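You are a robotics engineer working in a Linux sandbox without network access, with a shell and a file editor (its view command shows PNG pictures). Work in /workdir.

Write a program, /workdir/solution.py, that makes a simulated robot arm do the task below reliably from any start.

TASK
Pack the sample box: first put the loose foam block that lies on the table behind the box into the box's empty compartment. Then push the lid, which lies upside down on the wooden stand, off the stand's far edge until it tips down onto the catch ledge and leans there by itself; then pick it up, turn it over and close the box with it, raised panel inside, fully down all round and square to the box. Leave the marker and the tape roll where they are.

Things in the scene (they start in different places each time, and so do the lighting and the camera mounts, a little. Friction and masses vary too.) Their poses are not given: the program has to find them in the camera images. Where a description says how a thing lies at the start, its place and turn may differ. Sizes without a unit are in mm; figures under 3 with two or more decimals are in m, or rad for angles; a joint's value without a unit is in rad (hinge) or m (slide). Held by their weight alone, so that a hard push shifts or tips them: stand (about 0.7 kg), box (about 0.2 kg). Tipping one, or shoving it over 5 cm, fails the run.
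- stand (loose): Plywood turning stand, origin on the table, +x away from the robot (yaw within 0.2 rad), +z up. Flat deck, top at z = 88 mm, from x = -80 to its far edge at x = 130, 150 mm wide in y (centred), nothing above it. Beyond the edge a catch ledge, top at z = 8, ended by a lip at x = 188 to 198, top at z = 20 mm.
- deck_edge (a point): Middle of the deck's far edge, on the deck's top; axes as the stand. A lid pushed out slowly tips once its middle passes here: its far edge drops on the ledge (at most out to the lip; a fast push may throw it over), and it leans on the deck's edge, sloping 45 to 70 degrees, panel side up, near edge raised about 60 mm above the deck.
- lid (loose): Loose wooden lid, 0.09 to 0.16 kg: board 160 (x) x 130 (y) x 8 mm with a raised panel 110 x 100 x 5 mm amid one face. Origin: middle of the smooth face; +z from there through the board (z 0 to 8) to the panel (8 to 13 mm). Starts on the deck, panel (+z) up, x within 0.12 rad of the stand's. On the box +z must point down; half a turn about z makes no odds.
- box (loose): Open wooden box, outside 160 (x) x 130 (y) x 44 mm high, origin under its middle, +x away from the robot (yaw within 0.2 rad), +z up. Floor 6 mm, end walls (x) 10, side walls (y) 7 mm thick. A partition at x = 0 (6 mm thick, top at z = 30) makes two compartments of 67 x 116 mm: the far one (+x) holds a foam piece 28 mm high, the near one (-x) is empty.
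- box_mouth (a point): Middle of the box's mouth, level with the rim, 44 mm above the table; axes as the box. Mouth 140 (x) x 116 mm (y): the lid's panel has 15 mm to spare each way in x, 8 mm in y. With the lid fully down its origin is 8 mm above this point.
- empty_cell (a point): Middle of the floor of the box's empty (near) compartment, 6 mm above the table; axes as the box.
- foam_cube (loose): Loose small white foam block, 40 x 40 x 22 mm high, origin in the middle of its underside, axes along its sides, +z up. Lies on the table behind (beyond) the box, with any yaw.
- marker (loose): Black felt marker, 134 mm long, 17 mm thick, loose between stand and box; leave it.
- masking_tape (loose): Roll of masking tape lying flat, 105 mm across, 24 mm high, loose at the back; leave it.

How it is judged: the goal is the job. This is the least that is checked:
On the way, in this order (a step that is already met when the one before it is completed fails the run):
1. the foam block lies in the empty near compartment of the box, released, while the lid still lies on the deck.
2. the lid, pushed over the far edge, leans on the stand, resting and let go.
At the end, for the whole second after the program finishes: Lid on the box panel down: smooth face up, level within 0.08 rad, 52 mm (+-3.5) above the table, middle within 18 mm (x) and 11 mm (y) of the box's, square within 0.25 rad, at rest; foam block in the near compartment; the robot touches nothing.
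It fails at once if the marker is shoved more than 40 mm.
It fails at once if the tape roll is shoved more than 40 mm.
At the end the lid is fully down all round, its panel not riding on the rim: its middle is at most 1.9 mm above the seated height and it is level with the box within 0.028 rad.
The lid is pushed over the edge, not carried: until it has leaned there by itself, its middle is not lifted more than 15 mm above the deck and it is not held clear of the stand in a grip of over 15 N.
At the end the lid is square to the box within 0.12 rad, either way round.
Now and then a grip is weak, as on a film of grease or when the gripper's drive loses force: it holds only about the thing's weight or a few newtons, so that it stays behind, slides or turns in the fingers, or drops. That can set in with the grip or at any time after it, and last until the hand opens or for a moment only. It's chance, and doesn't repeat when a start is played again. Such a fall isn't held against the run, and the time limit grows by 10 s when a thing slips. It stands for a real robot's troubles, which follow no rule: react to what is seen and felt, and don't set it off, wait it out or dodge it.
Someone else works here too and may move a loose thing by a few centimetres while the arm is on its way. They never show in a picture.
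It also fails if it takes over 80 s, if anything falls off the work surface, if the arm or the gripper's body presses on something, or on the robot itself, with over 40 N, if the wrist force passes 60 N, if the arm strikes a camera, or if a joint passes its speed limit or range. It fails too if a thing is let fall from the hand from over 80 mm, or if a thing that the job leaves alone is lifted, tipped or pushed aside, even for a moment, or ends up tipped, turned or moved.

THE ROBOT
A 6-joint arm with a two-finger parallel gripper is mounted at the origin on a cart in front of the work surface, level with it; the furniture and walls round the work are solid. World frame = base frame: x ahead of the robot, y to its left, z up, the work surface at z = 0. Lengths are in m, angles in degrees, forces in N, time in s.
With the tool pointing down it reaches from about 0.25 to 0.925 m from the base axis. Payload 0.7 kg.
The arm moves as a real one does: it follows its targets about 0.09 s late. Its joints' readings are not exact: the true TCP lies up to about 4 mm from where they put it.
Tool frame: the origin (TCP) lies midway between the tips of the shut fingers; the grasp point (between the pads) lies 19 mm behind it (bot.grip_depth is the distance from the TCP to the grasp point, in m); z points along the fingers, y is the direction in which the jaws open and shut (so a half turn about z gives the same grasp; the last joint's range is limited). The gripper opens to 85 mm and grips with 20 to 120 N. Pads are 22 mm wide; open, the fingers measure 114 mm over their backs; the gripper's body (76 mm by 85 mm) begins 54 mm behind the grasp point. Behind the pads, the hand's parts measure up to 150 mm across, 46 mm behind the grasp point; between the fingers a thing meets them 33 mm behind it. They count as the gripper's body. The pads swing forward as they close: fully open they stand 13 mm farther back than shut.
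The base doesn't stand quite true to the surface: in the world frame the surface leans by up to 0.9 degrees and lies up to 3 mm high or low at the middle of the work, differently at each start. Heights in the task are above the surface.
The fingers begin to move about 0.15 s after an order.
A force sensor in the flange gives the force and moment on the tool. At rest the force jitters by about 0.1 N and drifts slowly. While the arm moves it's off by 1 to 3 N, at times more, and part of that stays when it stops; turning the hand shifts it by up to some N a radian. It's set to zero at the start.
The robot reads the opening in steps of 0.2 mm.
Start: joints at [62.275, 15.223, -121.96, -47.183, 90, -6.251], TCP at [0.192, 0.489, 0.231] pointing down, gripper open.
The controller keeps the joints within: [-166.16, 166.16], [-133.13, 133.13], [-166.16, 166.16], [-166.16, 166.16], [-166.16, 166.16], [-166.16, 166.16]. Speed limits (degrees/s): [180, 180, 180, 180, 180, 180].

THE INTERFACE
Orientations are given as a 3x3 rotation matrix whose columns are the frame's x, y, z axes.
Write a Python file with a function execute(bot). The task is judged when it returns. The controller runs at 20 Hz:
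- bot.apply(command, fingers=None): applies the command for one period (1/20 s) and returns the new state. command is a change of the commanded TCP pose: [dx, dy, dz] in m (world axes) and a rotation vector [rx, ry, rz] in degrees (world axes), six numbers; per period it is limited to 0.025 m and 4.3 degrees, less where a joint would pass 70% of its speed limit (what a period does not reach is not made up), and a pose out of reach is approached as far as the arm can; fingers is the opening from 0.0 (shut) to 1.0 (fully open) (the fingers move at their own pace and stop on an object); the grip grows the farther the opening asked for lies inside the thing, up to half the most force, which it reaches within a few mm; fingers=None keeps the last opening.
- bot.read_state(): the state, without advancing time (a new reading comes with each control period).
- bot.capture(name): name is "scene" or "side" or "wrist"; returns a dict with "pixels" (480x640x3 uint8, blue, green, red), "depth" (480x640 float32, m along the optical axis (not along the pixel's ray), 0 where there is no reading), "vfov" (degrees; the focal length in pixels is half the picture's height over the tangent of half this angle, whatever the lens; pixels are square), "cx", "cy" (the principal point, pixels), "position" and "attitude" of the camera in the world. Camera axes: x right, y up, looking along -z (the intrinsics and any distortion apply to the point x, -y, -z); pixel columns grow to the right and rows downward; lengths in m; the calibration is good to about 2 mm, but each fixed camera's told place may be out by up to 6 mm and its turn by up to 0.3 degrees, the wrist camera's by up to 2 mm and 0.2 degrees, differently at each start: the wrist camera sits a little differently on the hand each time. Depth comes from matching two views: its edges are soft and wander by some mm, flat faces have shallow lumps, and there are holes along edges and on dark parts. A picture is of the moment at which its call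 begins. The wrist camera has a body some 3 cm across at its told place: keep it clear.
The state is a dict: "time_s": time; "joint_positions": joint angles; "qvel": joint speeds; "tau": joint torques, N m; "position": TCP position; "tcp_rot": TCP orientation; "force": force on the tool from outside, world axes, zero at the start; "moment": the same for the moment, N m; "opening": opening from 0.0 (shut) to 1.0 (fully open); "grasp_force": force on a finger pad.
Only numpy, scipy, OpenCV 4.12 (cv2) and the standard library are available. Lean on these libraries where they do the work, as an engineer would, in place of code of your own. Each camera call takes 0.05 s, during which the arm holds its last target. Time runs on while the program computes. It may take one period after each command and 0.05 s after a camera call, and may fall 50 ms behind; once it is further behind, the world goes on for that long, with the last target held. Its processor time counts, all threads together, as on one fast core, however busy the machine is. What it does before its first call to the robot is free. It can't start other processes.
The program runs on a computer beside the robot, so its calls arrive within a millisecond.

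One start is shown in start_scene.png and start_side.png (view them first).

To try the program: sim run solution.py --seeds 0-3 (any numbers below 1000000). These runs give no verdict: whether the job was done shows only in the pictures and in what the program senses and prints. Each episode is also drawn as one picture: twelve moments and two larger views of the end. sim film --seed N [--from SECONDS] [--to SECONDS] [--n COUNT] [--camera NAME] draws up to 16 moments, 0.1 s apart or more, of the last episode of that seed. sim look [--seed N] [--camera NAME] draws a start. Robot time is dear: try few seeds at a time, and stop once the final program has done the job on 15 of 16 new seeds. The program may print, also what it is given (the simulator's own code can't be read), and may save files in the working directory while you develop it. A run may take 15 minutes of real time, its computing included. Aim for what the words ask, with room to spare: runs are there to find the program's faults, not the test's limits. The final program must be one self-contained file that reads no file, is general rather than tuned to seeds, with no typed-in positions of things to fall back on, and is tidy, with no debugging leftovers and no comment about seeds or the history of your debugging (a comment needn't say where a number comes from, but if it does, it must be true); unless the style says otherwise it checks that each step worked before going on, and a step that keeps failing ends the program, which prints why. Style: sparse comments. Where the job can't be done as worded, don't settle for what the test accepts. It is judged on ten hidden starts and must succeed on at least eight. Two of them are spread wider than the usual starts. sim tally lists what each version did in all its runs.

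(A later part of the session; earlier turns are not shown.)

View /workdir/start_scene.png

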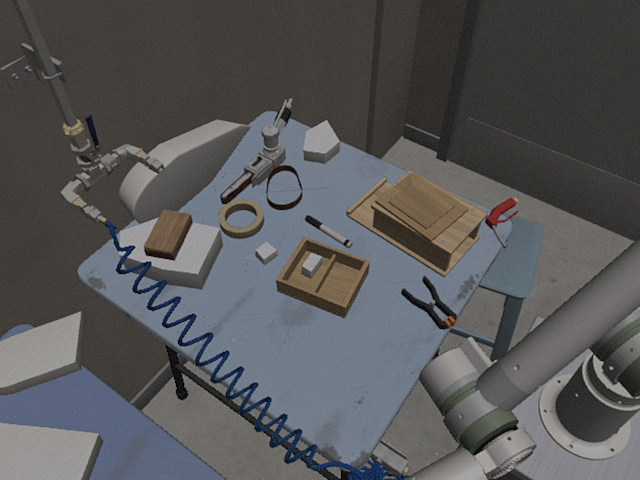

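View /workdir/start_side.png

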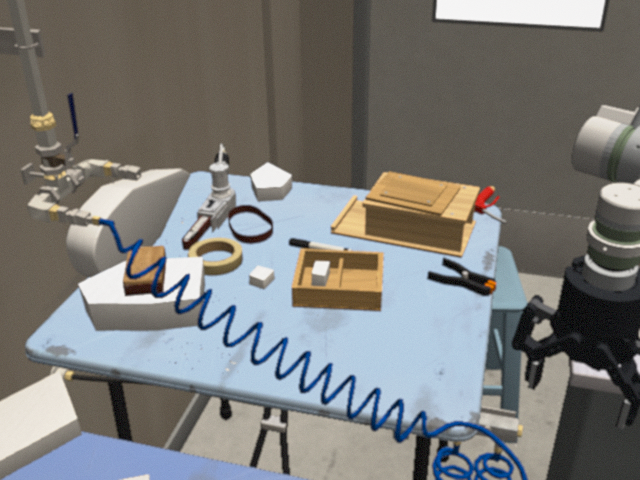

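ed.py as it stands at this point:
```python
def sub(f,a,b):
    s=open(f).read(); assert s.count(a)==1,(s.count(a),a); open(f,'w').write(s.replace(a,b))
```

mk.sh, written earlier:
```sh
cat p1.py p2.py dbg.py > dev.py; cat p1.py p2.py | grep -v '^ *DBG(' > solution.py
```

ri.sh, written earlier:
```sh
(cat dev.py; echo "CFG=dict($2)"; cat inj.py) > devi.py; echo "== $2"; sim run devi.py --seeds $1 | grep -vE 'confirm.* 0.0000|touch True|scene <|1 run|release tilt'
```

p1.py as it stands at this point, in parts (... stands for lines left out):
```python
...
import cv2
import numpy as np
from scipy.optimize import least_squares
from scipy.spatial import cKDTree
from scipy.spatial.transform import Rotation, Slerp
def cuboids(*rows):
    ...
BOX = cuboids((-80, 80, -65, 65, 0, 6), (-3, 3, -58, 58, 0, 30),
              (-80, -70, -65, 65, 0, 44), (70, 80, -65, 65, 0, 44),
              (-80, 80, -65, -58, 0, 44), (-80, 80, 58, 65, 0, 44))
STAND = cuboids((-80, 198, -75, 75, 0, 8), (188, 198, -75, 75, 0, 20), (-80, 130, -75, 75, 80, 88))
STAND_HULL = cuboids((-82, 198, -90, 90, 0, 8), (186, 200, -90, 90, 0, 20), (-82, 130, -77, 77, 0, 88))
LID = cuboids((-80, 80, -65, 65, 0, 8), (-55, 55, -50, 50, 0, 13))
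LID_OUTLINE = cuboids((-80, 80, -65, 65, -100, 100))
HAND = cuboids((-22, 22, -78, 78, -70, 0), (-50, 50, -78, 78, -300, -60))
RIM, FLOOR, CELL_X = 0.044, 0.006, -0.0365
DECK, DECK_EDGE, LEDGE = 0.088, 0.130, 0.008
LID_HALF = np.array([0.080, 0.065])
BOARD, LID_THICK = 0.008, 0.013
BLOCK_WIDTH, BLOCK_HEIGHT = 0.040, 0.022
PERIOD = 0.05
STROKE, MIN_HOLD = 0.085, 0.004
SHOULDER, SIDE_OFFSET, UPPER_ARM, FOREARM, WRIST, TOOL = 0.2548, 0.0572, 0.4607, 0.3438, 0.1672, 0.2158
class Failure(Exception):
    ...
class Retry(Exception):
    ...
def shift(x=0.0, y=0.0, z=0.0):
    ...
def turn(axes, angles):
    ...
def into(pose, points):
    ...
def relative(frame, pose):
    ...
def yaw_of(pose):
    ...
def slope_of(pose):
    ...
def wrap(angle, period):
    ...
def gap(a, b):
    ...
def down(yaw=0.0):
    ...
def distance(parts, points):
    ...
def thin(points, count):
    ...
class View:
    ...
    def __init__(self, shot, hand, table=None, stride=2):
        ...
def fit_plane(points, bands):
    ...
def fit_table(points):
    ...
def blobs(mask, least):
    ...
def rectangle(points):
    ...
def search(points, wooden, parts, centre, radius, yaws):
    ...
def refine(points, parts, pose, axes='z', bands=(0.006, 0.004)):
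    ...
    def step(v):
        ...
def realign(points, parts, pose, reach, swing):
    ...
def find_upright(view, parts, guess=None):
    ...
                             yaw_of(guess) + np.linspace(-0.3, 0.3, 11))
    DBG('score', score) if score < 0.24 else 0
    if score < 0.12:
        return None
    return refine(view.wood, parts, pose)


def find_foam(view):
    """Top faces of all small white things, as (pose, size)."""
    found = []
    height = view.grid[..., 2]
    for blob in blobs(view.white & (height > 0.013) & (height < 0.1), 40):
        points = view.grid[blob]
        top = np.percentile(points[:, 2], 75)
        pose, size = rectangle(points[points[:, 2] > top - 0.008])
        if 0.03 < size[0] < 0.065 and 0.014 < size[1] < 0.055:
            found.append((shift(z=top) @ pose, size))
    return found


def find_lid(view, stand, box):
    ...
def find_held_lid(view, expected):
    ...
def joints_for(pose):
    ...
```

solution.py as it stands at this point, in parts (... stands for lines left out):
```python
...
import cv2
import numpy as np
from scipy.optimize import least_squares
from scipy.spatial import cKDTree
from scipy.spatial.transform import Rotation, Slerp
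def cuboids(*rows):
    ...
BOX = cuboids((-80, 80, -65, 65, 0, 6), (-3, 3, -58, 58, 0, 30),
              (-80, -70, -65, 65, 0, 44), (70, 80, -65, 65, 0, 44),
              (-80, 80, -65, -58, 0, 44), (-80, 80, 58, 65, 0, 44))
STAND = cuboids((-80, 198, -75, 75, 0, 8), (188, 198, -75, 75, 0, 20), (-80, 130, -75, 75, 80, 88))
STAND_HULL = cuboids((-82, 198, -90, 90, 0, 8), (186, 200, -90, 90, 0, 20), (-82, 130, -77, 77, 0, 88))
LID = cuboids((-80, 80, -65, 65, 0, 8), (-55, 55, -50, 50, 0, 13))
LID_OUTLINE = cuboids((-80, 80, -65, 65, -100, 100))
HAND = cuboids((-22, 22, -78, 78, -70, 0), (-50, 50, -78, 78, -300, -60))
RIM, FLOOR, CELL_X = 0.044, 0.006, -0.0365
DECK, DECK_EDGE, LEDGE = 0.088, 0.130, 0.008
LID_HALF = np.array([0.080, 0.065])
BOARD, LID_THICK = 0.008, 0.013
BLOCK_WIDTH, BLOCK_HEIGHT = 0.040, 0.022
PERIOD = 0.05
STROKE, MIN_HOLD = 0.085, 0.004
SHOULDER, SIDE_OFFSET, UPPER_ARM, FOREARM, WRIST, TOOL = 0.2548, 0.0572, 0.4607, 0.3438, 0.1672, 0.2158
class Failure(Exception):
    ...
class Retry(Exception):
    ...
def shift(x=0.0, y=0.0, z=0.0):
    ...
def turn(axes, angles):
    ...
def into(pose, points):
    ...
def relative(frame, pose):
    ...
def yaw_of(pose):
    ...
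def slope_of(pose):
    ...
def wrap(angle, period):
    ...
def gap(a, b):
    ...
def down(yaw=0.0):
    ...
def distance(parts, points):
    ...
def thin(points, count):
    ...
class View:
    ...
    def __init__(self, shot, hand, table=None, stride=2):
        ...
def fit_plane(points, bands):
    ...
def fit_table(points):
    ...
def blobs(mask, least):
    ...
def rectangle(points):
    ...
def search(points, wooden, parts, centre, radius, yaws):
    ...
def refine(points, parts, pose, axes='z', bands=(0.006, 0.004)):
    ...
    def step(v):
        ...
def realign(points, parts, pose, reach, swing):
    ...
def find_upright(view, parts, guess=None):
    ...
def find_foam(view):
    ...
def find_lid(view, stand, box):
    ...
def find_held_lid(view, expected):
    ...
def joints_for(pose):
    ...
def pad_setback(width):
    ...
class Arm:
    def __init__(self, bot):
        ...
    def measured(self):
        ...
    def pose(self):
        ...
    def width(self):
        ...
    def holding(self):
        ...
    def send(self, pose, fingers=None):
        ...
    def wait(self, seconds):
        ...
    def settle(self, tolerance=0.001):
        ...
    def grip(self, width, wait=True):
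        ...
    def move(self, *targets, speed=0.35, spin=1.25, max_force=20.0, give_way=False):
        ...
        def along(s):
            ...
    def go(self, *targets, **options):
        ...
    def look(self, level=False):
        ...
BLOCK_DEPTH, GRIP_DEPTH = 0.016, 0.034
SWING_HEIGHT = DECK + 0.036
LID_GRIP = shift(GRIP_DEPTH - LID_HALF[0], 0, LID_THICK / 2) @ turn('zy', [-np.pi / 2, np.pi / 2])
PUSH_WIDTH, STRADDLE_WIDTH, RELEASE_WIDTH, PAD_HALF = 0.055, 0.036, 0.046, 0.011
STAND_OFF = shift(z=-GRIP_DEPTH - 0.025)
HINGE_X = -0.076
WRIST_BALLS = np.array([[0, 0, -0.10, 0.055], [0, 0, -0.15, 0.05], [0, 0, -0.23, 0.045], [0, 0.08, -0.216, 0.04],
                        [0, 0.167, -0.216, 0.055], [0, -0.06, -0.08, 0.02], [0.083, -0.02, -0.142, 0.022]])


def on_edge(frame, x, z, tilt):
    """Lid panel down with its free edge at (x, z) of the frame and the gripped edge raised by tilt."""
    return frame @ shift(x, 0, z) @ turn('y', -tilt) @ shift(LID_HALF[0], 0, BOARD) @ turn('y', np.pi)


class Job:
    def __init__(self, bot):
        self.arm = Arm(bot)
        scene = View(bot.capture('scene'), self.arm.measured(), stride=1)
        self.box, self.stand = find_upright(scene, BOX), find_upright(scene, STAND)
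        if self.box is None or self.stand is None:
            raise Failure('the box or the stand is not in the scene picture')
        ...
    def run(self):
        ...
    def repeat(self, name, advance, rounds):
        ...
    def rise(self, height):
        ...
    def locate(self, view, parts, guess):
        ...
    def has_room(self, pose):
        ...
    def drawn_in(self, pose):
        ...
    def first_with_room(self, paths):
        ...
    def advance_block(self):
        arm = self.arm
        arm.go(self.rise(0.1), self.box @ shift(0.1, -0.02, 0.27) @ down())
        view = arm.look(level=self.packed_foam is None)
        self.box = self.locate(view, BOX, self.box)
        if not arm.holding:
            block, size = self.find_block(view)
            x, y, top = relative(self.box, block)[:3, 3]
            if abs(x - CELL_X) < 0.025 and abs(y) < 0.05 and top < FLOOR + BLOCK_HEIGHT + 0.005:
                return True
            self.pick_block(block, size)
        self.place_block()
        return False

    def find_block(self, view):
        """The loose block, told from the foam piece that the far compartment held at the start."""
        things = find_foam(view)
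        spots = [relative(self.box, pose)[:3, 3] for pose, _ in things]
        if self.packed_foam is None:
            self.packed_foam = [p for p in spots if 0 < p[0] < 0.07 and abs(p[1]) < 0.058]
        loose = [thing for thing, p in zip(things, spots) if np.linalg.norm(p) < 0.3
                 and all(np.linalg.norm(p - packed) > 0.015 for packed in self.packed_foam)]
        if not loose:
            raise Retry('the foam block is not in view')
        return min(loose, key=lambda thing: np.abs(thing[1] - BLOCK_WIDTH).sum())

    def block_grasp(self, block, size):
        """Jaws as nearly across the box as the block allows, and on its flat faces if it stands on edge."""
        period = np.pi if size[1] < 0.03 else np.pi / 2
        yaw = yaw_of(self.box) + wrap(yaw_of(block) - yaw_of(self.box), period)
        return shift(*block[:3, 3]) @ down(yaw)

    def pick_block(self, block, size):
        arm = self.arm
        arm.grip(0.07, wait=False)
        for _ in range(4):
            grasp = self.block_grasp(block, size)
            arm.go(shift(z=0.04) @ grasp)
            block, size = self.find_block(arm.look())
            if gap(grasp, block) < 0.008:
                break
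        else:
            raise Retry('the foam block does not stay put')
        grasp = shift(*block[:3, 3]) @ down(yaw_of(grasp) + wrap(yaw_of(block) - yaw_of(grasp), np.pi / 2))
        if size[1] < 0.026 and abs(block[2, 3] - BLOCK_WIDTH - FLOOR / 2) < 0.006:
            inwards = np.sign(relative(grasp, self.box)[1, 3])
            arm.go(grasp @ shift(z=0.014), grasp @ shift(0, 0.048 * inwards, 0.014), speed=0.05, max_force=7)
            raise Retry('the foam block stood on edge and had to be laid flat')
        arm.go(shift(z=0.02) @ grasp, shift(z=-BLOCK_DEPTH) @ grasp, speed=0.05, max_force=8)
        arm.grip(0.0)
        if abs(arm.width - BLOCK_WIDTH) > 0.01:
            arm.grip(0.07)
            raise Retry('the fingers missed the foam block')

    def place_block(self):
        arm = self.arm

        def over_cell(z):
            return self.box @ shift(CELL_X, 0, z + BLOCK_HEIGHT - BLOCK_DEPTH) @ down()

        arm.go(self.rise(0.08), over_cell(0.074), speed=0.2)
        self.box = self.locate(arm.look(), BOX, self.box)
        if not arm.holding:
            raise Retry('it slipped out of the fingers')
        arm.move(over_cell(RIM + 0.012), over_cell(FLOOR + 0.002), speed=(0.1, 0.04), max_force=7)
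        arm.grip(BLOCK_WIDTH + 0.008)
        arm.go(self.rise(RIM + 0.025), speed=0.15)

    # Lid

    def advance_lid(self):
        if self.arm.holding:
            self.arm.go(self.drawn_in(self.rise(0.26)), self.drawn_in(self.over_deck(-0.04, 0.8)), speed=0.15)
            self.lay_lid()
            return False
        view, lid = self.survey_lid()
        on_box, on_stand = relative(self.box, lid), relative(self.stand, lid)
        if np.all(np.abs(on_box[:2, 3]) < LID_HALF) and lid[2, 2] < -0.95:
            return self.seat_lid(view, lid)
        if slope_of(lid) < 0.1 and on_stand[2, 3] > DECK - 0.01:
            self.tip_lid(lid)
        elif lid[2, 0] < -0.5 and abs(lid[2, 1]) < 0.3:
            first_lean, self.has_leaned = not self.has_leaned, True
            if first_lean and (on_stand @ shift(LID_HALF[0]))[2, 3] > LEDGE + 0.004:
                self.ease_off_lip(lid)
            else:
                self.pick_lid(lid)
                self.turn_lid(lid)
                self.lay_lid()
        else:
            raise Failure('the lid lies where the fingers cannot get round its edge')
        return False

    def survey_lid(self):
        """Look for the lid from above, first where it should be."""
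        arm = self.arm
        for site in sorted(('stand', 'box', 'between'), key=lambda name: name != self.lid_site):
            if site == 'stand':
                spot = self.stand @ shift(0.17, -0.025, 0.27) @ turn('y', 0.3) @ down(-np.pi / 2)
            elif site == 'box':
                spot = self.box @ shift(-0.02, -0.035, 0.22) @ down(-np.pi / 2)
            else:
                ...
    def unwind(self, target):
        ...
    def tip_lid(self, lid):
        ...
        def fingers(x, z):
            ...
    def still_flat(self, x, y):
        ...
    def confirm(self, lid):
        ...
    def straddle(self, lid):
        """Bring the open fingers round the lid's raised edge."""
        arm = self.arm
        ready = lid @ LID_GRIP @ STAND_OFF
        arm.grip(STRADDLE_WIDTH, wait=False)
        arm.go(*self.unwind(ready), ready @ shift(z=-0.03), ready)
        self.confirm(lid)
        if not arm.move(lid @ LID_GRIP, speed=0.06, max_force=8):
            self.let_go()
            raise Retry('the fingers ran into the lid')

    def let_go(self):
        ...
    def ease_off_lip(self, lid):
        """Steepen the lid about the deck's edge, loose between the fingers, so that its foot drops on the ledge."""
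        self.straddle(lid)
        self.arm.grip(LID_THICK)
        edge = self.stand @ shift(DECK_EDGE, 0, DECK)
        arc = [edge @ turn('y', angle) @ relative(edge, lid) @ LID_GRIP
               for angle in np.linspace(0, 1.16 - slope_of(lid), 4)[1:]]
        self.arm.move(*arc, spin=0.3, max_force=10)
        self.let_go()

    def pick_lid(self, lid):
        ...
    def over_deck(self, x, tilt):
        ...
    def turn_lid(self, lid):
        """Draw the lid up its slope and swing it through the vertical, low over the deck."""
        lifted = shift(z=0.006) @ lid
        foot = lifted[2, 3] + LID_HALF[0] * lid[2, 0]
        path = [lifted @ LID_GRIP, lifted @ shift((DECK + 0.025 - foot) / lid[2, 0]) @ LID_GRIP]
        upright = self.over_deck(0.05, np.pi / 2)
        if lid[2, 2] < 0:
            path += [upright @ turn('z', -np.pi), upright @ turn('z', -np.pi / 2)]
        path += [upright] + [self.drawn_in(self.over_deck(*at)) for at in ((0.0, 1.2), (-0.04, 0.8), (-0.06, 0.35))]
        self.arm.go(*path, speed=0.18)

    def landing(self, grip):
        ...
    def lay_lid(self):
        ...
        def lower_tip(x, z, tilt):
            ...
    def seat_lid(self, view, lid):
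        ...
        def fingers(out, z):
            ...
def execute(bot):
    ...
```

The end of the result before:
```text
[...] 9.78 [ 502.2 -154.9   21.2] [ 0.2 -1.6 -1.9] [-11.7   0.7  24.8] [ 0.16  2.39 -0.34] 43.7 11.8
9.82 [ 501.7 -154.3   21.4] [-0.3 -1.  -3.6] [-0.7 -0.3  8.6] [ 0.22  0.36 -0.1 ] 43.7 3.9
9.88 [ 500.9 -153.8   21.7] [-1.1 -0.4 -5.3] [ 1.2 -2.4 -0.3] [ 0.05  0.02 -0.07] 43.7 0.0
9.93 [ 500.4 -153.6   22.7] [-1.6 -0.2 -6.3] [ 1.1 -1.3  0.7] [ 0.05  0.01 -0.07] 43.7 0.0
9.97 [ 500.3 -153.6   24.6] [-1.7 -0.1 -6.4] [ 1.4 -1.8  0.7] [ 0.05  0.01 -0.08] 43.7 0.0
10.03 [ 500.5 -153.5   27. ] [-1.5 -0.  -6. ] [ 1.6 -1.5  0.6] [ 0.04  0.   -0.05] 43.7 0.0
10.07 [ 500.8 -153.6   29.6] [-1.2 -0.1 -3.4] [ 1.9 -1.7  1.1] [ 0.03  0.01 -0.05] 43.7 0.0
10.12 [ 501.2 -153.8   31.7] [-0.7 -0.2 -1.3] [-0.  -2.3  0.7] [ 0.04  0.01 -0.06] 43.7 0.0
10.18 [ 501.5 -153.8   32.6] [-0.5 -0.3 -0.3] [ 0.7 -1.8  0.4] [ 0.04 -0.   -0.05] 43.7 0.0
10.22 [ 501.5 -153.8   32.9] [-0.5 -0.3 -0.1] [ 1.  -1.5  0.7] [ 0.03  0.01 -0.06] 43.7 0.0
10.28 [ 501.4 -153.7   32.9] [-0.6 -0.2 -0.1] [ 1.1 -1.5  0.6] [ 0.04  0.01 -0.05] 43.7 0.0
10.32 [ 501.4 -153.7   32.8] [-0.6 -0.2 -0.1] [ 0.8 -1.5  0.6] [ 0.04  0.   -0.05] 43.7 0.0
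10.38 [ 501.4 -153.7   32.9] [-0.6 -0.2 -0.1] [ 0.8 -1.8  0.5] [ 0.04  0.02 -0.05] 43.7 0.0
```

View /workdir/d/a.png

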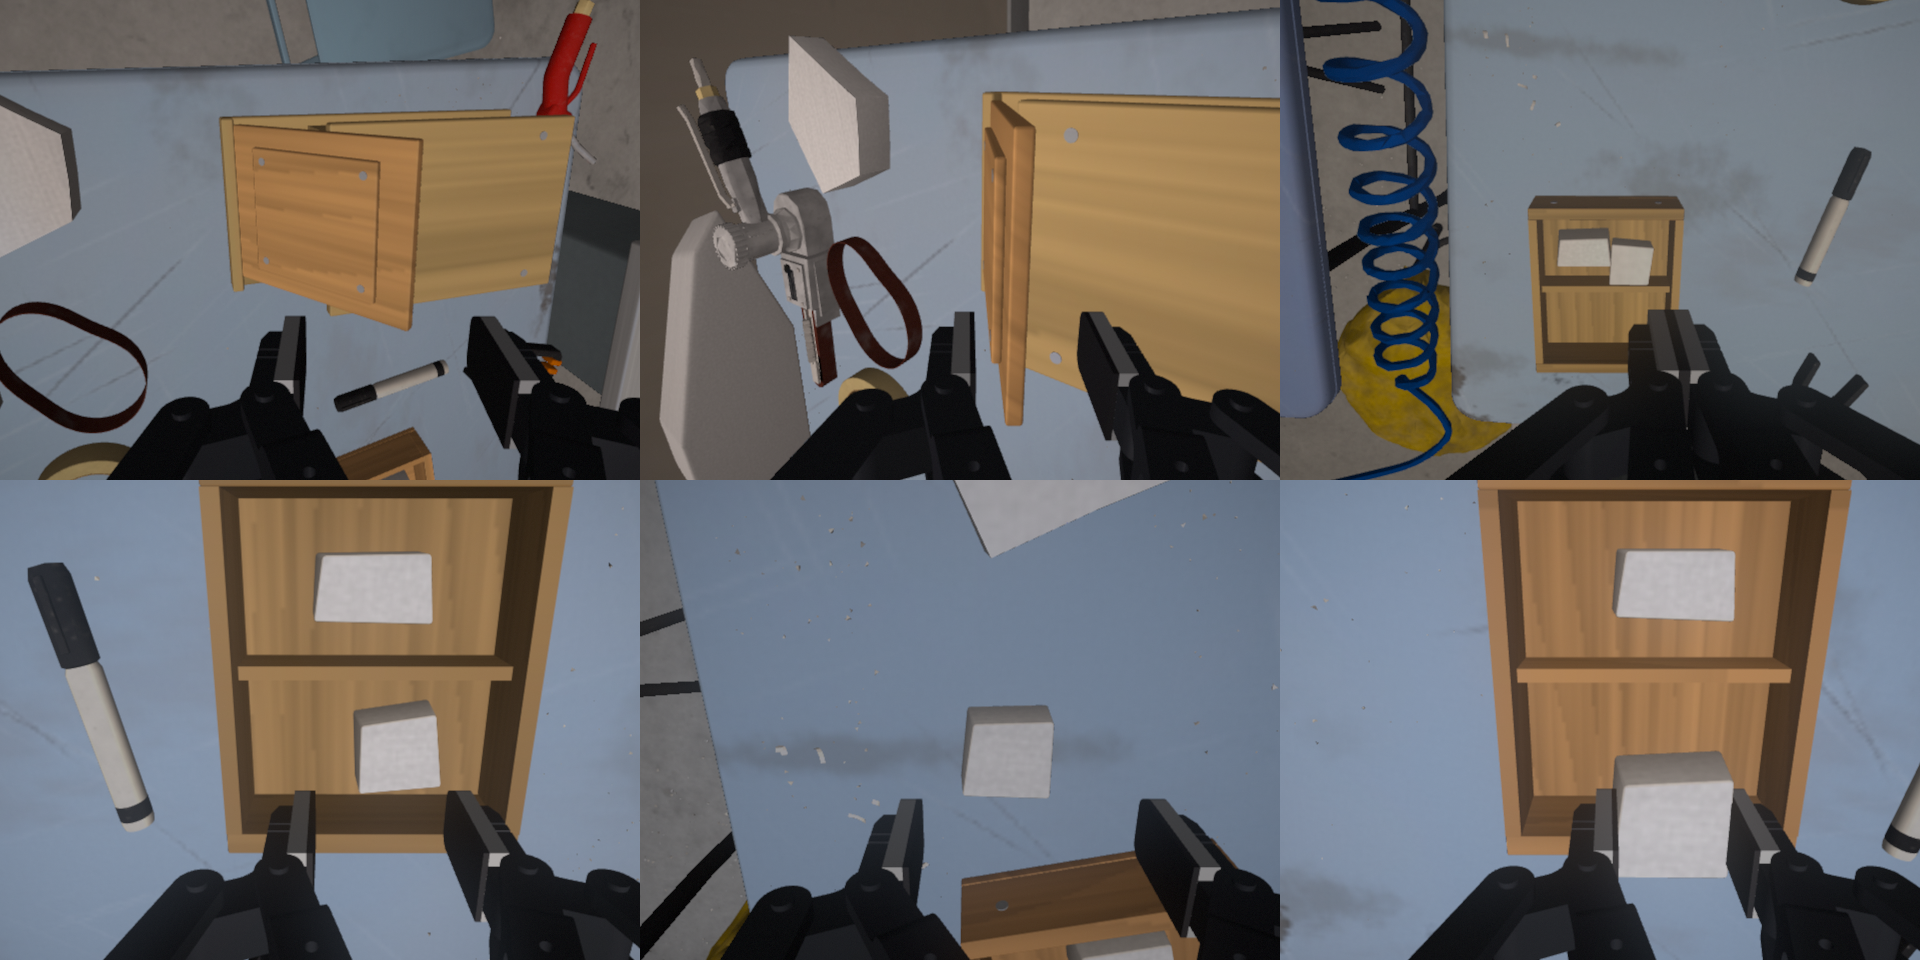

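```bash
cd /workdir; cat > e7.py <<'E'
from ed import sub
f='p2.py'
def between(f,a,b,new):
    s=open(f).read(); i=s.index(a); j=s.index(b,i); open(f,'w').write(s[:i]+new+s[j:])
sub(f,"self.arm.grip(LID_THICK)","self.arm.grip(LID_THICK + 0.002)")
between(f,"        arc = [edge","        self.let_go()\n\n    def pick_lid","""        grasp = relative(edge, lid) @ shift(-0.003, 0, 0.001) @ LID_GRIP
        arc = [edge @ turn('y', angle) @ grasp for angle in np.linspace(0, 1.25 - slope_of(lid), 4)]
        self.arm.move(*arc, speed=0.02, spin=0.3, max_force=12)
""")
sub('p1.py','''def find_foam(view):
    """Top faces of all small white things, as (pose, size)."""''','''def find_foam(view, allowed=True):
    """Top faces of the small white things among the allowed pixels, as (pose, size)."""''')
sub('p1.py',"blobs(view.white &","blobs(view.white & allowed &")
between(f,"        if not arm.holding:\n            block, size","    # Lid\n",'''        if self.packed_foam is None:
            inside = (np.abs(into(self.box, view.grid)[..., :2]) < LID_HALF).all(-1)
            self.packed_foam = [(relative(self.box, pose), size) for pose, size in find_foam(view, inside)]
        if not arm.holding:
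            if self.block_packed(view):
                return True
            self.pick_block(view)
        self.place_block()
        return False

    def loose_foam(self, view):
        """White things near the box, other than the foam piece that it held at the start."""
        allowed = np.linalg.norm(into(self.box, view.grid), axis=-1) < 0.3
        for pose, size in self.packed_foam:
            local = into(self.box @ pose, view.grid)
            allowed &= (np.abs(local[..., :2]) > size / 2 + 0.006).any(-1) | (local[..., 2] > 0.005)
        return find_foam(view, allowed)

    def block_packed(self, view):
        tops = [relative(self.box, pose)[:3, 3] for pose, _ in self.loose_foam(view)]
        DBG('foam', tops)
        return any(np.all(np.abs(top - [CELL_X, 0, FLOOR + BLOCK_HEIGHT]) < [0.022, 0.05, 0.005]) for top in tops)

    def find_block(self, view):
        things = self.loose_foam(view)
        if not things:
            raise Retry('the foam block is not in view')
        return min(things, key=lambda t: np.abs(t[1] - BLOCK_WIDTH).sum() + abs(t[0][2, 3] - BLOCK_HEIGHT))

    def block_grasp(self, view, block, size):
        """Hand yaw and opening that leave the fingers the most room, with the jaws across the box if possible."""
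        if stands_on_edge(block, size):
            return wrap(yaw_of(block), np.pi), 0.07

        def in_the_way(option):
            yaw, width = option
            x, y, z = into(shift(*block[:3, 3]) @ turn('z', yaw), view.points).T
            hits = (np.abs(x) < 0.016) & (np.abs(np.abs(y) - width / 2 - 0.01) < 0.009) & (z > 0.004 - BLOCK_DEPTH)
            return hits.sum() // 5

        across = yaw_of(self.box) + wrap(yaw_of(block) - yaw_of(self.box), np.pi / 2)
        return min(((yaw, width) for yaw in (across, across - np.pi / 2) for width in (0.07, 0.046)), key=in_the_way)

    def pick_block(self, view):
        arm = self.arm
        block, size = self.find_block(view)
        for _ in range(4):
            yaw, width = self.block_grasp(view, block, size)
            DBG('grasp', yaw, width)
            aim = shift(*block[:3, 3]) @ down(yaw)
            arm.grip(width, wait=False)
            arm.go(shift(z=0.04) @ aim)
            view = arm.look()
            block, size = self.find_block(view)
            if gap(aim, block) < 0.008:
                break
        else:
            raise Retry('the foam block does not stay put')
        grasp = shift(*block[:3, 3]) @ down(yaw + wrap(yaw_of(block) - yaw, np.pi / 2))
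        if stands_on_edge(block, size):
            inwards = np.sign(relative(grasp, self.box)[1, 3])
            arm.go(grasp @ shift(z=0.014), grasp @ shift(0, 0.048 * inwards, 0.014), speed=0.04, max_force=7)
            raise Retry('the foam block stood on edge and had to be laid flat')
        arm.go(shift(z=0.022) @ grasp, shift(z=-BLOCK_DEPTH) @ grasp, speed=(0.06, 0.03), max_force=8)
        arm.grip(0.0)
        if abs(arm.width - BLOCK_WIDTH) > 0.012:
            arm.grip(width)
            raise Retry('the fingers missed the foam block')

    def place_block(self):
        arm = self.arm

        def over_cell(z):
            return self.box @ shift(CELL_X, 0, z + BLOCK_HEIGHT - BLOCK_DEPTH) @ down()

        arm.go(self.rise(0.075), over_cell(0.07), speed=0.2)
        view = arm.look()
        self.box = self.locate(view, BOX, self.box)
        if arm.holding and not self.block_packed(view):
            arm.move(over_cell(RIM + 0.014), over_cell(FLOOR + 0.002), speed=(0.08, 0.03), max_force=7)
        arm.grip(BLOCK_WIDTH + 0.008)
        arm.go(self.rise(RIM + 0.025), speed=0.15)

''')
sub(f,"class Job:",'''def stands_on_edge(block, size):
    return size[1] < BLOCK_HEIGHT + 0.004 and abs(block[2, 3] - BLOCK_WIDTH - FLOOR / 2) < 0.006


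class Job:''')
sub('inj.py',"else .03)","else CFG.get('amt',.03))")
E
python3 e7.py; sh mk.sh; sh ri.sh 11 "block=0.6"; sh ri.sh 14 "block=0.8";  sh ri.sh 16 "lid=2.0,dur=10,amt=.2"; sh ri.sh 17 "lid=1.6,dur=10,amt=.1"
```

```text
== block=0.6
seed 11: ran (56.99 s, 0.34 s of it while the program computed)
  peaks (forces smoothed over 0.04 s; joint_speed as a share of its limit): {'wrist_N': 14.71, 'joint_speed': 0.51}
  printed:
    2.5 #1 foam [0.1441 0.0247 0.0222]
    2.5 #1 grasp 0.0590 0.0700
    6.7 #2 INJECT
    packing the foam block: it slipped out of the fingers
    8.9 #3 foam [0.1018 0.0195 0.0221]
    8.9 #3 grasp 0.2533 0.0700
    14.1 #5 foam 
    18.7 #6 foam [-0.0373 -0.0023  0.028 ]
    20.7 #7 lid on stand <[41.1 -8.5 88. ] yaw -0.038 > foot [ 0.121  -0.0115  0.0878]
    24.8 #8 CONTACT [-5.2606  1.9242  9.989 ]
    33.4 #10 lid on stand <[136.8  -5.9  79.9] yaw 0.005 [ 0.8 -0.   0.6]> foot [ 0.1846 -0.0056  0.0157]
    41.4 #12 lid size [0.1506 0.1296]
    41.4 #12 lid on stand <[139.2  -6.   75.3] yaw 0.009 [ 0.85 -0.    0.53]> foot [ 0.1816 -0.0056  0.0074]
    44.9 #13 lid width 0.0113
    49.8 #14 held <[ 0.6 -0.2 -0. ] yaw -0.001 > 0.0113 tilt 0.3424
    55.6 #15 lid on box <[-0.8  0.7 50.2] yaw 0.029 [-0.  0. -1.]>
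    55.6 #15 FINAL 0.0520 0.0011 -0.0008 0.0007 0.0288
    The box is packed and closed.
    saved d/r85017.pkl t 55.5833
seed 11 drawn, picture: /workdir/pics/film_38_11.png
== block=0.8
seed 14: ran (18.5 s, 0.2 s of it while the program computed)
  peaks (forces smoothed over 0.04 s; joint_speed as a share of its limit): {'wrist_N': 42.82, 'joint_speed': 0.41}
  printed:
    2.1 #1 foam [ 0.1492 -0.0053  0.022 ]
    2.1 #1 grasp -0.1879 0.0700
    6.6 #2 INJECT
    9.9 #4 foam [ 0.0303 -0.0363  0.0401]
    9.9 #4 grasp 0.6257 0.0700
    14.9 #6 score 0.0520
    packing the foam block: the box or the stand is not where it was
    16.3 #7 score 0.1052
    packing the foam block: the box or the stand is not where it was
    16.8 #8 score 0.1059
    packing the foam block: the box or the stand is not where it was
    17.2 #9 score 0.1081
    packing the foam block: the box or the stand is not where it was
    Stopped: packing the foam block keeps failing: the box or the stand is not where it was
    saved d/r58160.pkl t 17.15
seed 14 drawn, picture: /workdir/pics/film_39_14.png
== lid=2.0,dur=10,amt=.2
seed 16: ran (42.73 s, 0.43 s of it while the program computed)
  peaks (forces smoothed over 0.04 s; joint_speed as a share of its limit): {'wrist_N': 18.4, 'joint_speed': 0.51}
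  printed:
    3.0 #1 foam [0.1478 0.0097 0.0223]
    3.0 #1 grasp 0.8877 0.0700
    8.4 #3 foam 
    12.8 #4 foam [-0.0398 -0.0011  0.0282]
    14.9 #5 lid on stand <[60.2 -2.9 88.4] yaw 0.048 > foot [0.1401 0.001  0.0884]
    18.9 #6 CONTACT [-7.9393 -1.1292 13.729 ]
    27.0 #8 lid on stand <[138.2  -5.6  76.4] yaw -0.001 [0.86 0.   0.52]> foot [ 0.1797 -0.0057  0.0079]
    30.6 #9 lid width 0.0113
    32.5 #9 INJECT
    35.3 #10 held <[13.2  1.8 -0. ] yaw 0.014 > 0.0066 tilt 0.3423
    36.0 #11 held <[13.3  1.6  0. ] yaw 0.013 > 0.0066 tilt 0.3424
    41.4 #12 lid on box <[ 3.   2.  50.9] yaw 0.021 [ 0.  0. -1.]>
    41.4 #12 FINAL 0.0524 0.0006 0.0030 0.0020 0.0207
    The box is packed and closed.
    saved d/r55486.pkl t 41.3333
seed 16 drawn, picture: /workdir/pics/film_40_16.png
== lid=1.6,dur=10,amt=.1
seed 17: ran (45.68 s, 0.43 s of it while the program computed)
  peaks (forces smoothed over 0.04 s; joint_speed as a share of its limit): {'wrist_N': 38.17, 'joint_speed': 0.52}
  printed:
    3.4 #1 foam [0.1551 0.0208 0.0222]
    3.4 #1 grasp 0.1714 0.0700
    8.8 #3 foam 
    13.2 #4 foam [-0.042  -0.0043  0.0283]
    15.2 #5 lid on stand <[30.8 -4.6 88.2] yaw -0.103 > foot [ 0.1104 -0.0128  0.088 ]
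    19.4 #6 CONTACT [-5.0988 -1.0302  8.5517]
    28.3 #8 lid on stand <[137.    1.6  76.7] yaw -0.004 [ 0.87 -0.    0.5 ]> foot [0.1768 0.0014 0.0073]
    32.0 #9 lid width 0.0113
    33.6 #9 INJECT
    34.1 #9 CONTACT [ 4.8362 -1.6586 31.2009]
    closing the box: the hand ran into something
    38.0 #10 held <[16.3 -2.2 -0. ] yaw -0.065 > 0.0073 tilt 0.3426
    38.9 #11 held <[16.3 -2.1 -0. ] yaw -0.064 > 0.0073 tilt 0.3413
    44.3 #12 lid on box <[ 2.   1.2 52.1] yaw 0.001 [-0.  0. -1.]>
    44.3 #12 FINAL 0.0521 0.0008 0.0020 0.0012 0.0011
    The box is packed and closed.
    saved d/r19015.pkl t 44.2833
seed 17 drawn, picture: /workdir/pics/film_41_17.png
```

```bash
cd /workdir; python3 -c "
exec(open('lib.py').read())
S,L=load('r58160');trace(L,12.2,13.9,1)
a=[S[i][1]['pixels'] for i in(3,4,5,6)]
cv2.imwrite('d/a.png',np.vstack([np.hstack(a[:2]),np.hstack(a[2:])]))"
```

View /workdir/d/a.png

```text
12.20 [505.9 140.   47.2] [0.2 0.4 3. ] [-0.3  0.5 -0.4] [-0.01 -0.01 -0.  ] 70.0 0.0
12.25 [505.9 140.   45.7] [0.2 0.4 2.9] [-0.7  1.4 -0.1] [-0.01 -0.   -0.01] 70.0 0.0
12.30 [505.9 139.9  44.2] [0.1 0.4 2.9] [0.4 0.6 0.6] [-0.01  0.    0.01] 70.0 0.0
12.35 [505.9 139.9  42.7] [0.1 0.4 2.9] [-0.3  0.9  0.4] [-0.  0.  0.] 70.0 0.0
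12.40 [505.9 139.9  41.3] [0.1 0.3 2.9] [-0.7  0.4 -0.1] [0.01 0.01 0.  ] 70.0 0.0
12.45 [505.9 139.9  39.8] [0.1 0.3 2.9] [-0.1  0.7  0.2] [ 0.    0.01 -0.01] 70.0 0.0
12.50 [505.9 139.9  38.3] [0.1 0.3 2.9] [ 0.3  0.5 -0.6] [-0.01  0.01 -0.01] 70.0 0.0
12.55 [505.9 139.9  36.9] [0.1 0.3 2.9] [ 0.8  0.6 -1.1] [-0.01 -0.   -0.  ] 70.0 0.0
12.60 [505.9 139.9  35.4] [0.  0.3 2.9] [-0.3  0.5  0.4] [0.   0.   0.01] 70.0 0.0
12.65 [505.9 139.9  33.9] [0.  0.3 2.8] [-0.4  0.1  0.8] [0.01 0.02 0.  ] 70.0 0.0
12.70 [505.8 139.9  32.4] [-0.1  0.3  2.8] [0.1 0.9 0.6] [ 0.01  0.01 -0.  ] 70.0 0.0
12.75 [505.7 139.8  30.9] [-0.1  0.3  2.8] [0.3 1.3 0.1] [ 0.    0.   -0.01] 70.0 0.0
12.80 [505.7 139.8  29.4] [-0.2  0.3  2.5] [-0.3  1.8  0.4] [ 0.01  0.01 -0.01] 70.0 0.0
12.85 [505.6 139.8  28. ] [-0.3  0.3  2.1] [0.2 1.  0.7] [0.   0.01 0.  ] 70.0 0.0
12.90 [505.5 139.8  26.8] [-0.4  0.2  1.6] [-0.3  1.6  0.4] [-0.    0.   -0.01] 70.0 0.0
12.95 [505.4 139.8  25.8] [-0.5  0.2  1.1] [-1.1  1.1  0.6] [ 0.    0.   -0.01] 70.0 0.0
13.00 [505.3 139.7  25.1] [-0.5  0.2  0.7] [-0.5  1.   0.2] [ 0.01 -0.01 -0.01] 70.0 0.0
13.05 [505.3 139.7  24.7] [-0.6  0.2  0.3] [-0.5  0.8 -0.2] [-0.    0.   -0.01] 70.0 0.0
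13.10 [505.3 139.7  24.6] [-0.6  0.2  0.1] [-0.5  1.3 -0.1] [-0.01  0.   -0.01] 70.0 0.0
13.15 [505.4 139.7  24.6] [-0.5  0.2  0.2] [-0.4  1.4 -0.1] [-0.01 -0.   -0.  ] 70.0 0.0
13.20 [505.7 140.1  25.1] [-0.2  0.5  0.6] [-16.4  -0.   30.4] [0.71 3.18 0.58] 64.4 14.9
13.25 [507.1 139.2  26.2] [ 1.2 -0.3  1.8] [ -9.1 -14.4  39.6] [-1.97  2.19 -0.42] 57.3 24.9
13.30 [508.5 136.7  26.8] [ 2.6 -2.8  2.3] [  6.9 -12.4  15.9] [-2.14 -1.1  -0.17] 49.8 8.8
13.35 [507.7 137.7  26.2] [ 1.8 -1.8  1.8] [ 3.4 -6.8 10.8] [-1.51 -1.   -0.35] 42.3 14.4
13.40 [509.3 138.4  27.3] [ 3.4 -1.1  2.8] [ 6.4  2.8 18.5] [ 1.07 -1.39 -1.01] 35.7 54.3
13.45 [509.7 138.5  27.4] [ 3.8 -1.1  2.9] [ 4.4 -1.   5. ] [ 0.08 -0.33 -0.06] 31.5 2.2
13.50 [509.3 138.8  27.2] [ 3.4 -0.7  2.7] [2.4 3.  9.7] [ 0.53 -0.4  -0.36] 28.2 56.6
13.55 [509.3 138.8  27.2] [ 3.4 -0.7  2.7] [ 1.4  3.2 11.5] [ 0.49 -0.44 -0.31] 28.2 56.3
13.60 [509.3 138.8  27.2] [ 3.4 -0.7  2.7] [ 1.3  2.9 11.4] [ 0.48 -0.45 -0.3 ] 28.2 56.4
13.65 [509.3 138.8  27.2] [ 3.3 -0.7  1.1] [ 1.3  3.1 11.6] [ 0.49 -0.45 -0.32] 28.2 56.4
13.70 [509.3 138.8  27.2] [ 3.1 -0.7 -2. ] [6.3 3.5 8.7] [ 0.66 -1.27 -0.3 ] 28.2 56.2
13.75 [508.1 138.6  27.3] [ 1.7 -0.9 -6.6] [1.1 0.4 0.5] [ 0.14 -0.46 -0.14] 28.0 56.5
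13.80 [506.5 138.3  28.3] [ -0.4  -1.1 -11.8] [-0.6  0.6 -4.6] [-0.06 -0.11 -0.01] 28.0 56.5
13.85 [505.9 138.2  32.4] [ -1.4  -1.1 -15.5] [-0.7 -1.3 -4.4] [-0.08 -0.07  0.  ] 28.0 56.5
13.90 [506.3 138.2  39.2] [ -1.6  -0.9 -18.2] [ 0.7  0.5 -4.1] [-0.11 -0.12 -0.  ] 28.0 56.6
```

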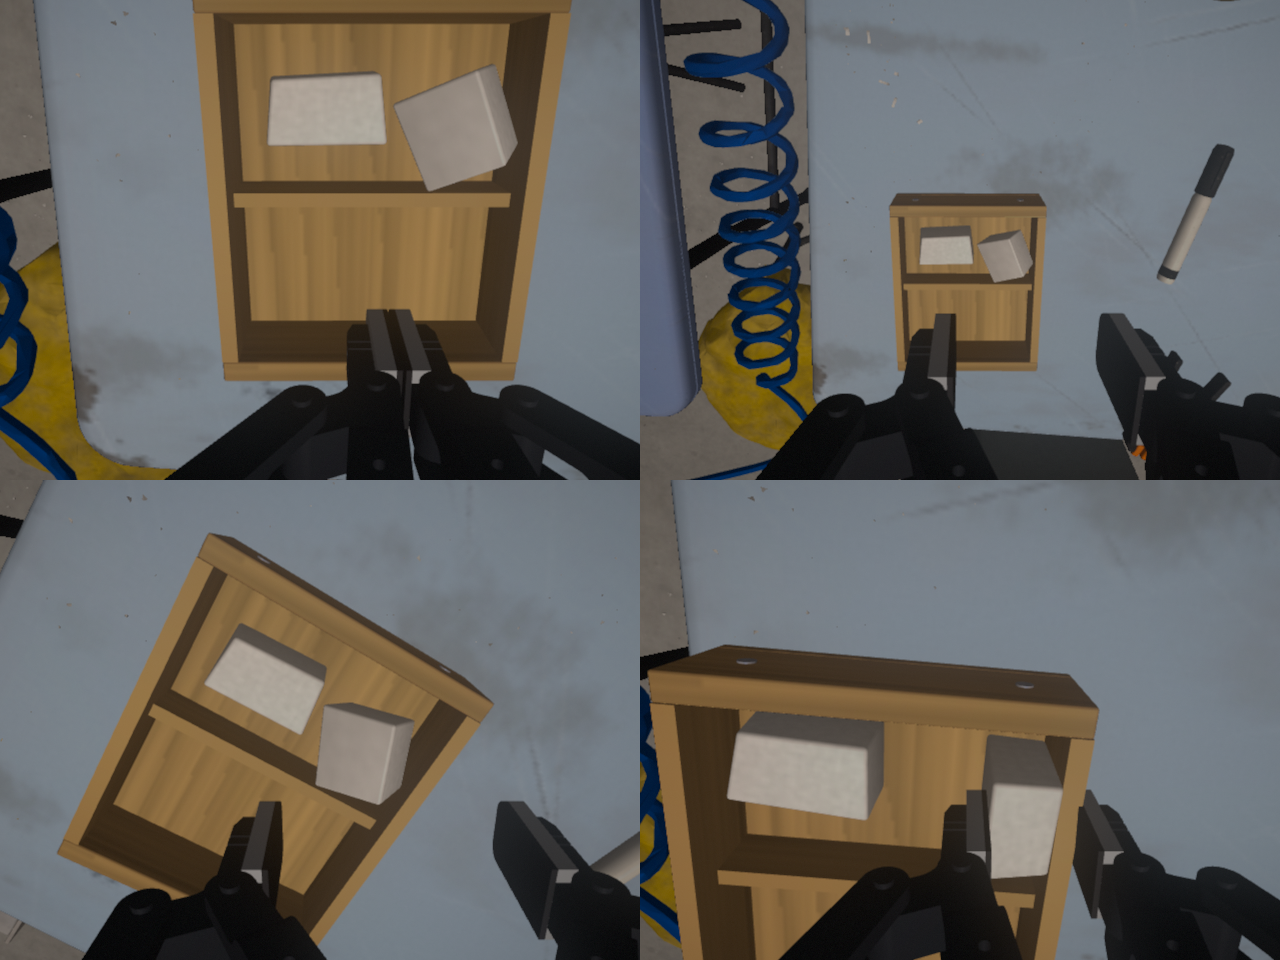

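```bash
cd /workdir; cat > e8.py <<'E'
from ed import sub
f='p2.py'
def between(f,a,b,new):
    s=open(f).read(); i=s.index(a); j=s.index(b,i); open(f,'w').write(s[:i]+new+s[j:])
between(f,"    def block_grasp","    def pick_block",'''    def block_grasp(self, view, block, size):
        """Hand yaw and opening that leave the fingers room, with the jaws across the box if possible."""
        across = yaw_of(self.box) + wrap(yaw_of(block) - yaw_of(self.box), np.pi / 2)
        options = [(yaw, width) for yaw in (across, across - np.pi / 2) for width in (0.07, 0.046)]
        options.append((yaw_of(self.box), 0.07))
        if stands_on_edge(block, size):
            options = [(wrap(yaw_of(block), np.pi), 0.06)]
        for yaw, width in options:
            x, y, z = into(shift(*block[:3, 3]) @ turn('z', yaw), view.points).T
            swept = (np.abs(x) < 0.015) & (np.abs(y) < width / 2 + 0.018) & (z > 0.005 - BLOCK_DEPTH) & (z < 0.03)
            if np.sum(swept & (view.wooden[view.valid] | (np.abs(y) > width / 2 + 0.002))) < 12:
                return yaw, width
        raise Retry('there is no room for the fingers round the foam block')

''')
sub(f,"down(yaw + wrap(yaw_of(block) - yaw, np.pi / 2))","down(yaw)")
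sub(f,"0.048 * inwards","0.043 * inwards")
sub(f,"BLOCK_WIDTH) > 0.012","BLOCK_WIDTH) > 0.009")
sub(f,"over_cell(0.07), speed=0.2)","over_cell(0.07), speed=(0.15, 0.3))")
sub(f,"speed=0.18)","speed=0.18, max_force=16)")
open('inj.py','a').write('''
_ll=Job.lay_lid
def _lay(s):
    if 'bx' in CFG: o=CFG.pop('bx');s.box=s.box@shift(*o[:2])@turn('z',o[2])
    return _ll(s)
Job.lay_lid=_lay
''')
E
python3 e8.py; sh mk.sh
cat > t6.py <<'E'
exec(open('lib.py').read());D=DBG;DBG=lambda *a:0
# disturbance checks on saved pictures
for n in('r45551','r72090','r73992'):
    S,L=load(n)
    v=vw(S[10]);b=S[11][3]['box']
    print(n,[round(gap(find_upright(v,BOX,b@shift(x,y)@turn('z',a)),b)*1e3,1) for x,y,a in((.04,0,.2),(-.04,.03,-.2),(0,-.05,0))])
    for i,j in((5,6),(8,9)):
        st=S[j][3]['stand'];lid=find_lid(vw(S[i]),st,b);v=vw(S[j]);p=thin(v.wood[v.wood[:,2]>RIM+.01],8000);o=[]
        for both in(0,1):
          for d in((.02,0),(-.02,0),(0,.02),(0,-.02)):
            off=np.minimum(distance(STAND_HULL,into(shift(*d)@st if both else st,p)),distance(LID,into(shift(*d)@lid,p)));o.append(round(float(np.mean(off[off<.05]>.0055)),2))
        print(j,o)
x=S[0]
class B:
    def __init__(s): s.s=dict(x[2]);s.n=0;s.tr=[]
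    def read_state(s): return s.s
    def capture(s,n): return x[1]
    def apply(s,c,f=None):
        s.n+=1;s.s=dict(s.s,position=s.s['position']+c[:3],tcp_rot=Rotation.from_rotvec(c[3:],degrees=True).as_matrix()@s.s['tcp_rot'])
        if f is not None: s.s['opening']=max(f,.13)
        s.tr.append(P(s.s));return s.s
j0=Job(B());import copy
find_held_lid=lambda v,e:e
rng=np.random.default_rng(0)
for k in range(70):
    j=copy.copy(j0);bot=B();j.arm=a=Arm(bot);sg=rng.choice([-1,1]);yl,yr=rng.uniform(.05,.24),rng.uniform(-.32,-.12)
    j.box=shift(rng.choice([.36,.55,.57,.59,.61]),yl if sg>0 else yr)@turn('z',rng.uniform(-.25,.25));j.stand=shift(rng.choice([.38,.42,.55,.58]),yr if sg>0 else yl)@turn('z',rng.uniform(-.25,.25))
    a.look=lambda:None;j.confirm=lambda l:0;j.still_flat=lambda *a:0;j.locate=lambda v,p,g:g;find_lid=lambda *a:1
    st='view'
    try:
        a.go(j.box@shift(.1,-.02,.27)@down());a.go(j.box@shift(.16,0,.006)@down(.7));a.go(j.box@shift(CELL_X,0,.012)@down());st='tip';j.survey_lid();j.tip_lid(j.stand@shift(.03,0,DECK));j.survey_lid()
        lid=j.stand@shift(.137,0,.077)@turn('y',rng.uniform(.9,1.1))@turn('x',np.pi*(k%3==0));st='pick';j.pick_lid(lid);st='turn';j.turn_lid(lid);st='lay';j.lay_lid();st='end';j.survey_lid()
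        r=[(j.clutter.query(WRIST_BALLS[:,:3]@p[:3,:3].T+p[:3,3],k=[4],distance_upper_bound=.2)[0][:,0]-WRIST_BALLS[:,3]).min() for p in bot.tr[-170:]]
        if min(r)<.018: D('close',min(r),int(np.argmin(r)),j.box,j.stand)
    except (Failure,Retry) as e: D(st,e,k%3==0,j.box,j.stand)
E
python3 t6.py
```

```text
r45551 [np.float64(0.0), np.float64(0.0), np.float64(0.0)]
6 [0.09, 0.0, 0.08, 0.07, 0.13, 0.0, 0.14, 0.11]
9 [0.1, 0.1, 0.01, 0.0, 0.1, 0.11, 0.11, 0.02]
r72090 [np.float64(0.0), np.float64(0.0), np.float64(0.0)]
6 [0.09, 0.0, 0.09, 0.07, 0.12, 0.0, 0.18, 0.09]
9 [0.08, 0.1, 0.02, 0.0, 0.08, 0.11, 0.13, 0.01]
r73992 [np.float64(0.0), np.float64(0.0), np.float64(0.0)]
6 [0.14, 0.0, 0.13, 0.09, 0.21, 0.0, 0.19, 0.12]
9 [0.09, 0.1, 0.02, 0.0, 0.09, 0.11, 0.14, 0.01]
 view a pose is out of reach True <[360.   55.4   0. ] yaw 0.074 > <[ 550.  -295.1    0. ] yaw 0.058 >
 lay there is no room for the wrist False <[550.  239.5   0. ] yaw 0.093 > <[ 580.  -123.8    0. ] yaw 0.094 >
 close 0.0123 47 <[590.  219.2   0. ] yaw -0.208 > <[ 550.  -274.6    0. ] yaw 0.166 >
 lay there is no room for the wrist False <[610.  233.9   0. ] yaw 0.182 > <[ 380.  -317.1    0. ] yaw 0.229 >
 lay there is no room for the wrist True <[550.  234.8   0. ] yaw -0.010 > <[ 580. -142.    0.] yaw -0.134 >
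 tip a pose is out of reach False <[ 610.  -212.2    0. ] yaw -0.029 > <[380.  100.6   0. ] yaw -0.230 >
 close 0.0120 50 <[610.  128.5   0. ] yaw 0.230 > <[ 550.  -156.4    0. ] yaw -0.065 >
 view a pose is out of reach False <[360.  128.9   0. ] yaw -0.067 > <[ 380. -154.    0.] yaw -0.211 >
 close 0.0139 38 <[ 590.  -179.5    0. ] yaw 0.222 > <[580. 102.   0.] yaw 0.182 >
 lay there is no room for the wrist False <[590.  232.9   0. ] yaw -0.000 > <[ 550.  -305.5    0. ] yaw -0.161 >
 tip a pose is out of reach True <[ 570.  -162.1    0. ] yaw -0.204 > <[380.  146.4   0. ] yaw -0.151 >
 close 0.0167 48 <[570.  203.5   0. ] yaw -0.159 > <[ 580.  -222.2    0. ] yaw 0.232 >
 view a pose is out of reach True <[ 360.  -149.6    0. ] yaw -0.181 > <[420.  191.4   0. ] yaw 0.161 >
 lay there is no room for the wrist False <[590.  223.6   0. ] yaw 0.182 > <[ 380.  -224.8    0. ] yaw -0.103 >
 tip a pose is out of reach False <[360.  160.8   0. ] yaw 0.035 > <[ 550. -312.    0.] yaw 0.163 >
 close 0.0164 48 <[570.  204.5   0. ] yaw -0.075 > <[ 580.  -120.6    0. ] yaw -0.054 >
 tip a pose is out of reach False <[ 590.  -202.3    0. ] yaw 0.113 > <[380.  133.5   0. ] yaw -0.110 >
 view a pose is out of reach True <[360.   63.8   0. ] yaw -0.154 > <[ 550.  -316.4    0. ] yaw 0.238 >
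 view a pose is out of reach False <[360.  135.9   0. ] yaw -0.134 > <[ 550.  -241.1    0. ] yaw 0.072 >
 lay there is no room for the wrist False <[550.  236.8   0. ] yaw 0.194 > <[ 580.  -152.6    0. ] yaw 0.066 >
 tip a pose is out of reach True <[ 570.  -164.5    0. ] yaw -0.165 > <[380.  93.   0.] yaw 0.018 >
 tip a pose is out of reach False <[610.  177.7   0. ] yaw 0.062 > <[ 380.  -167.9    0. ] yaw -0.043 >
```

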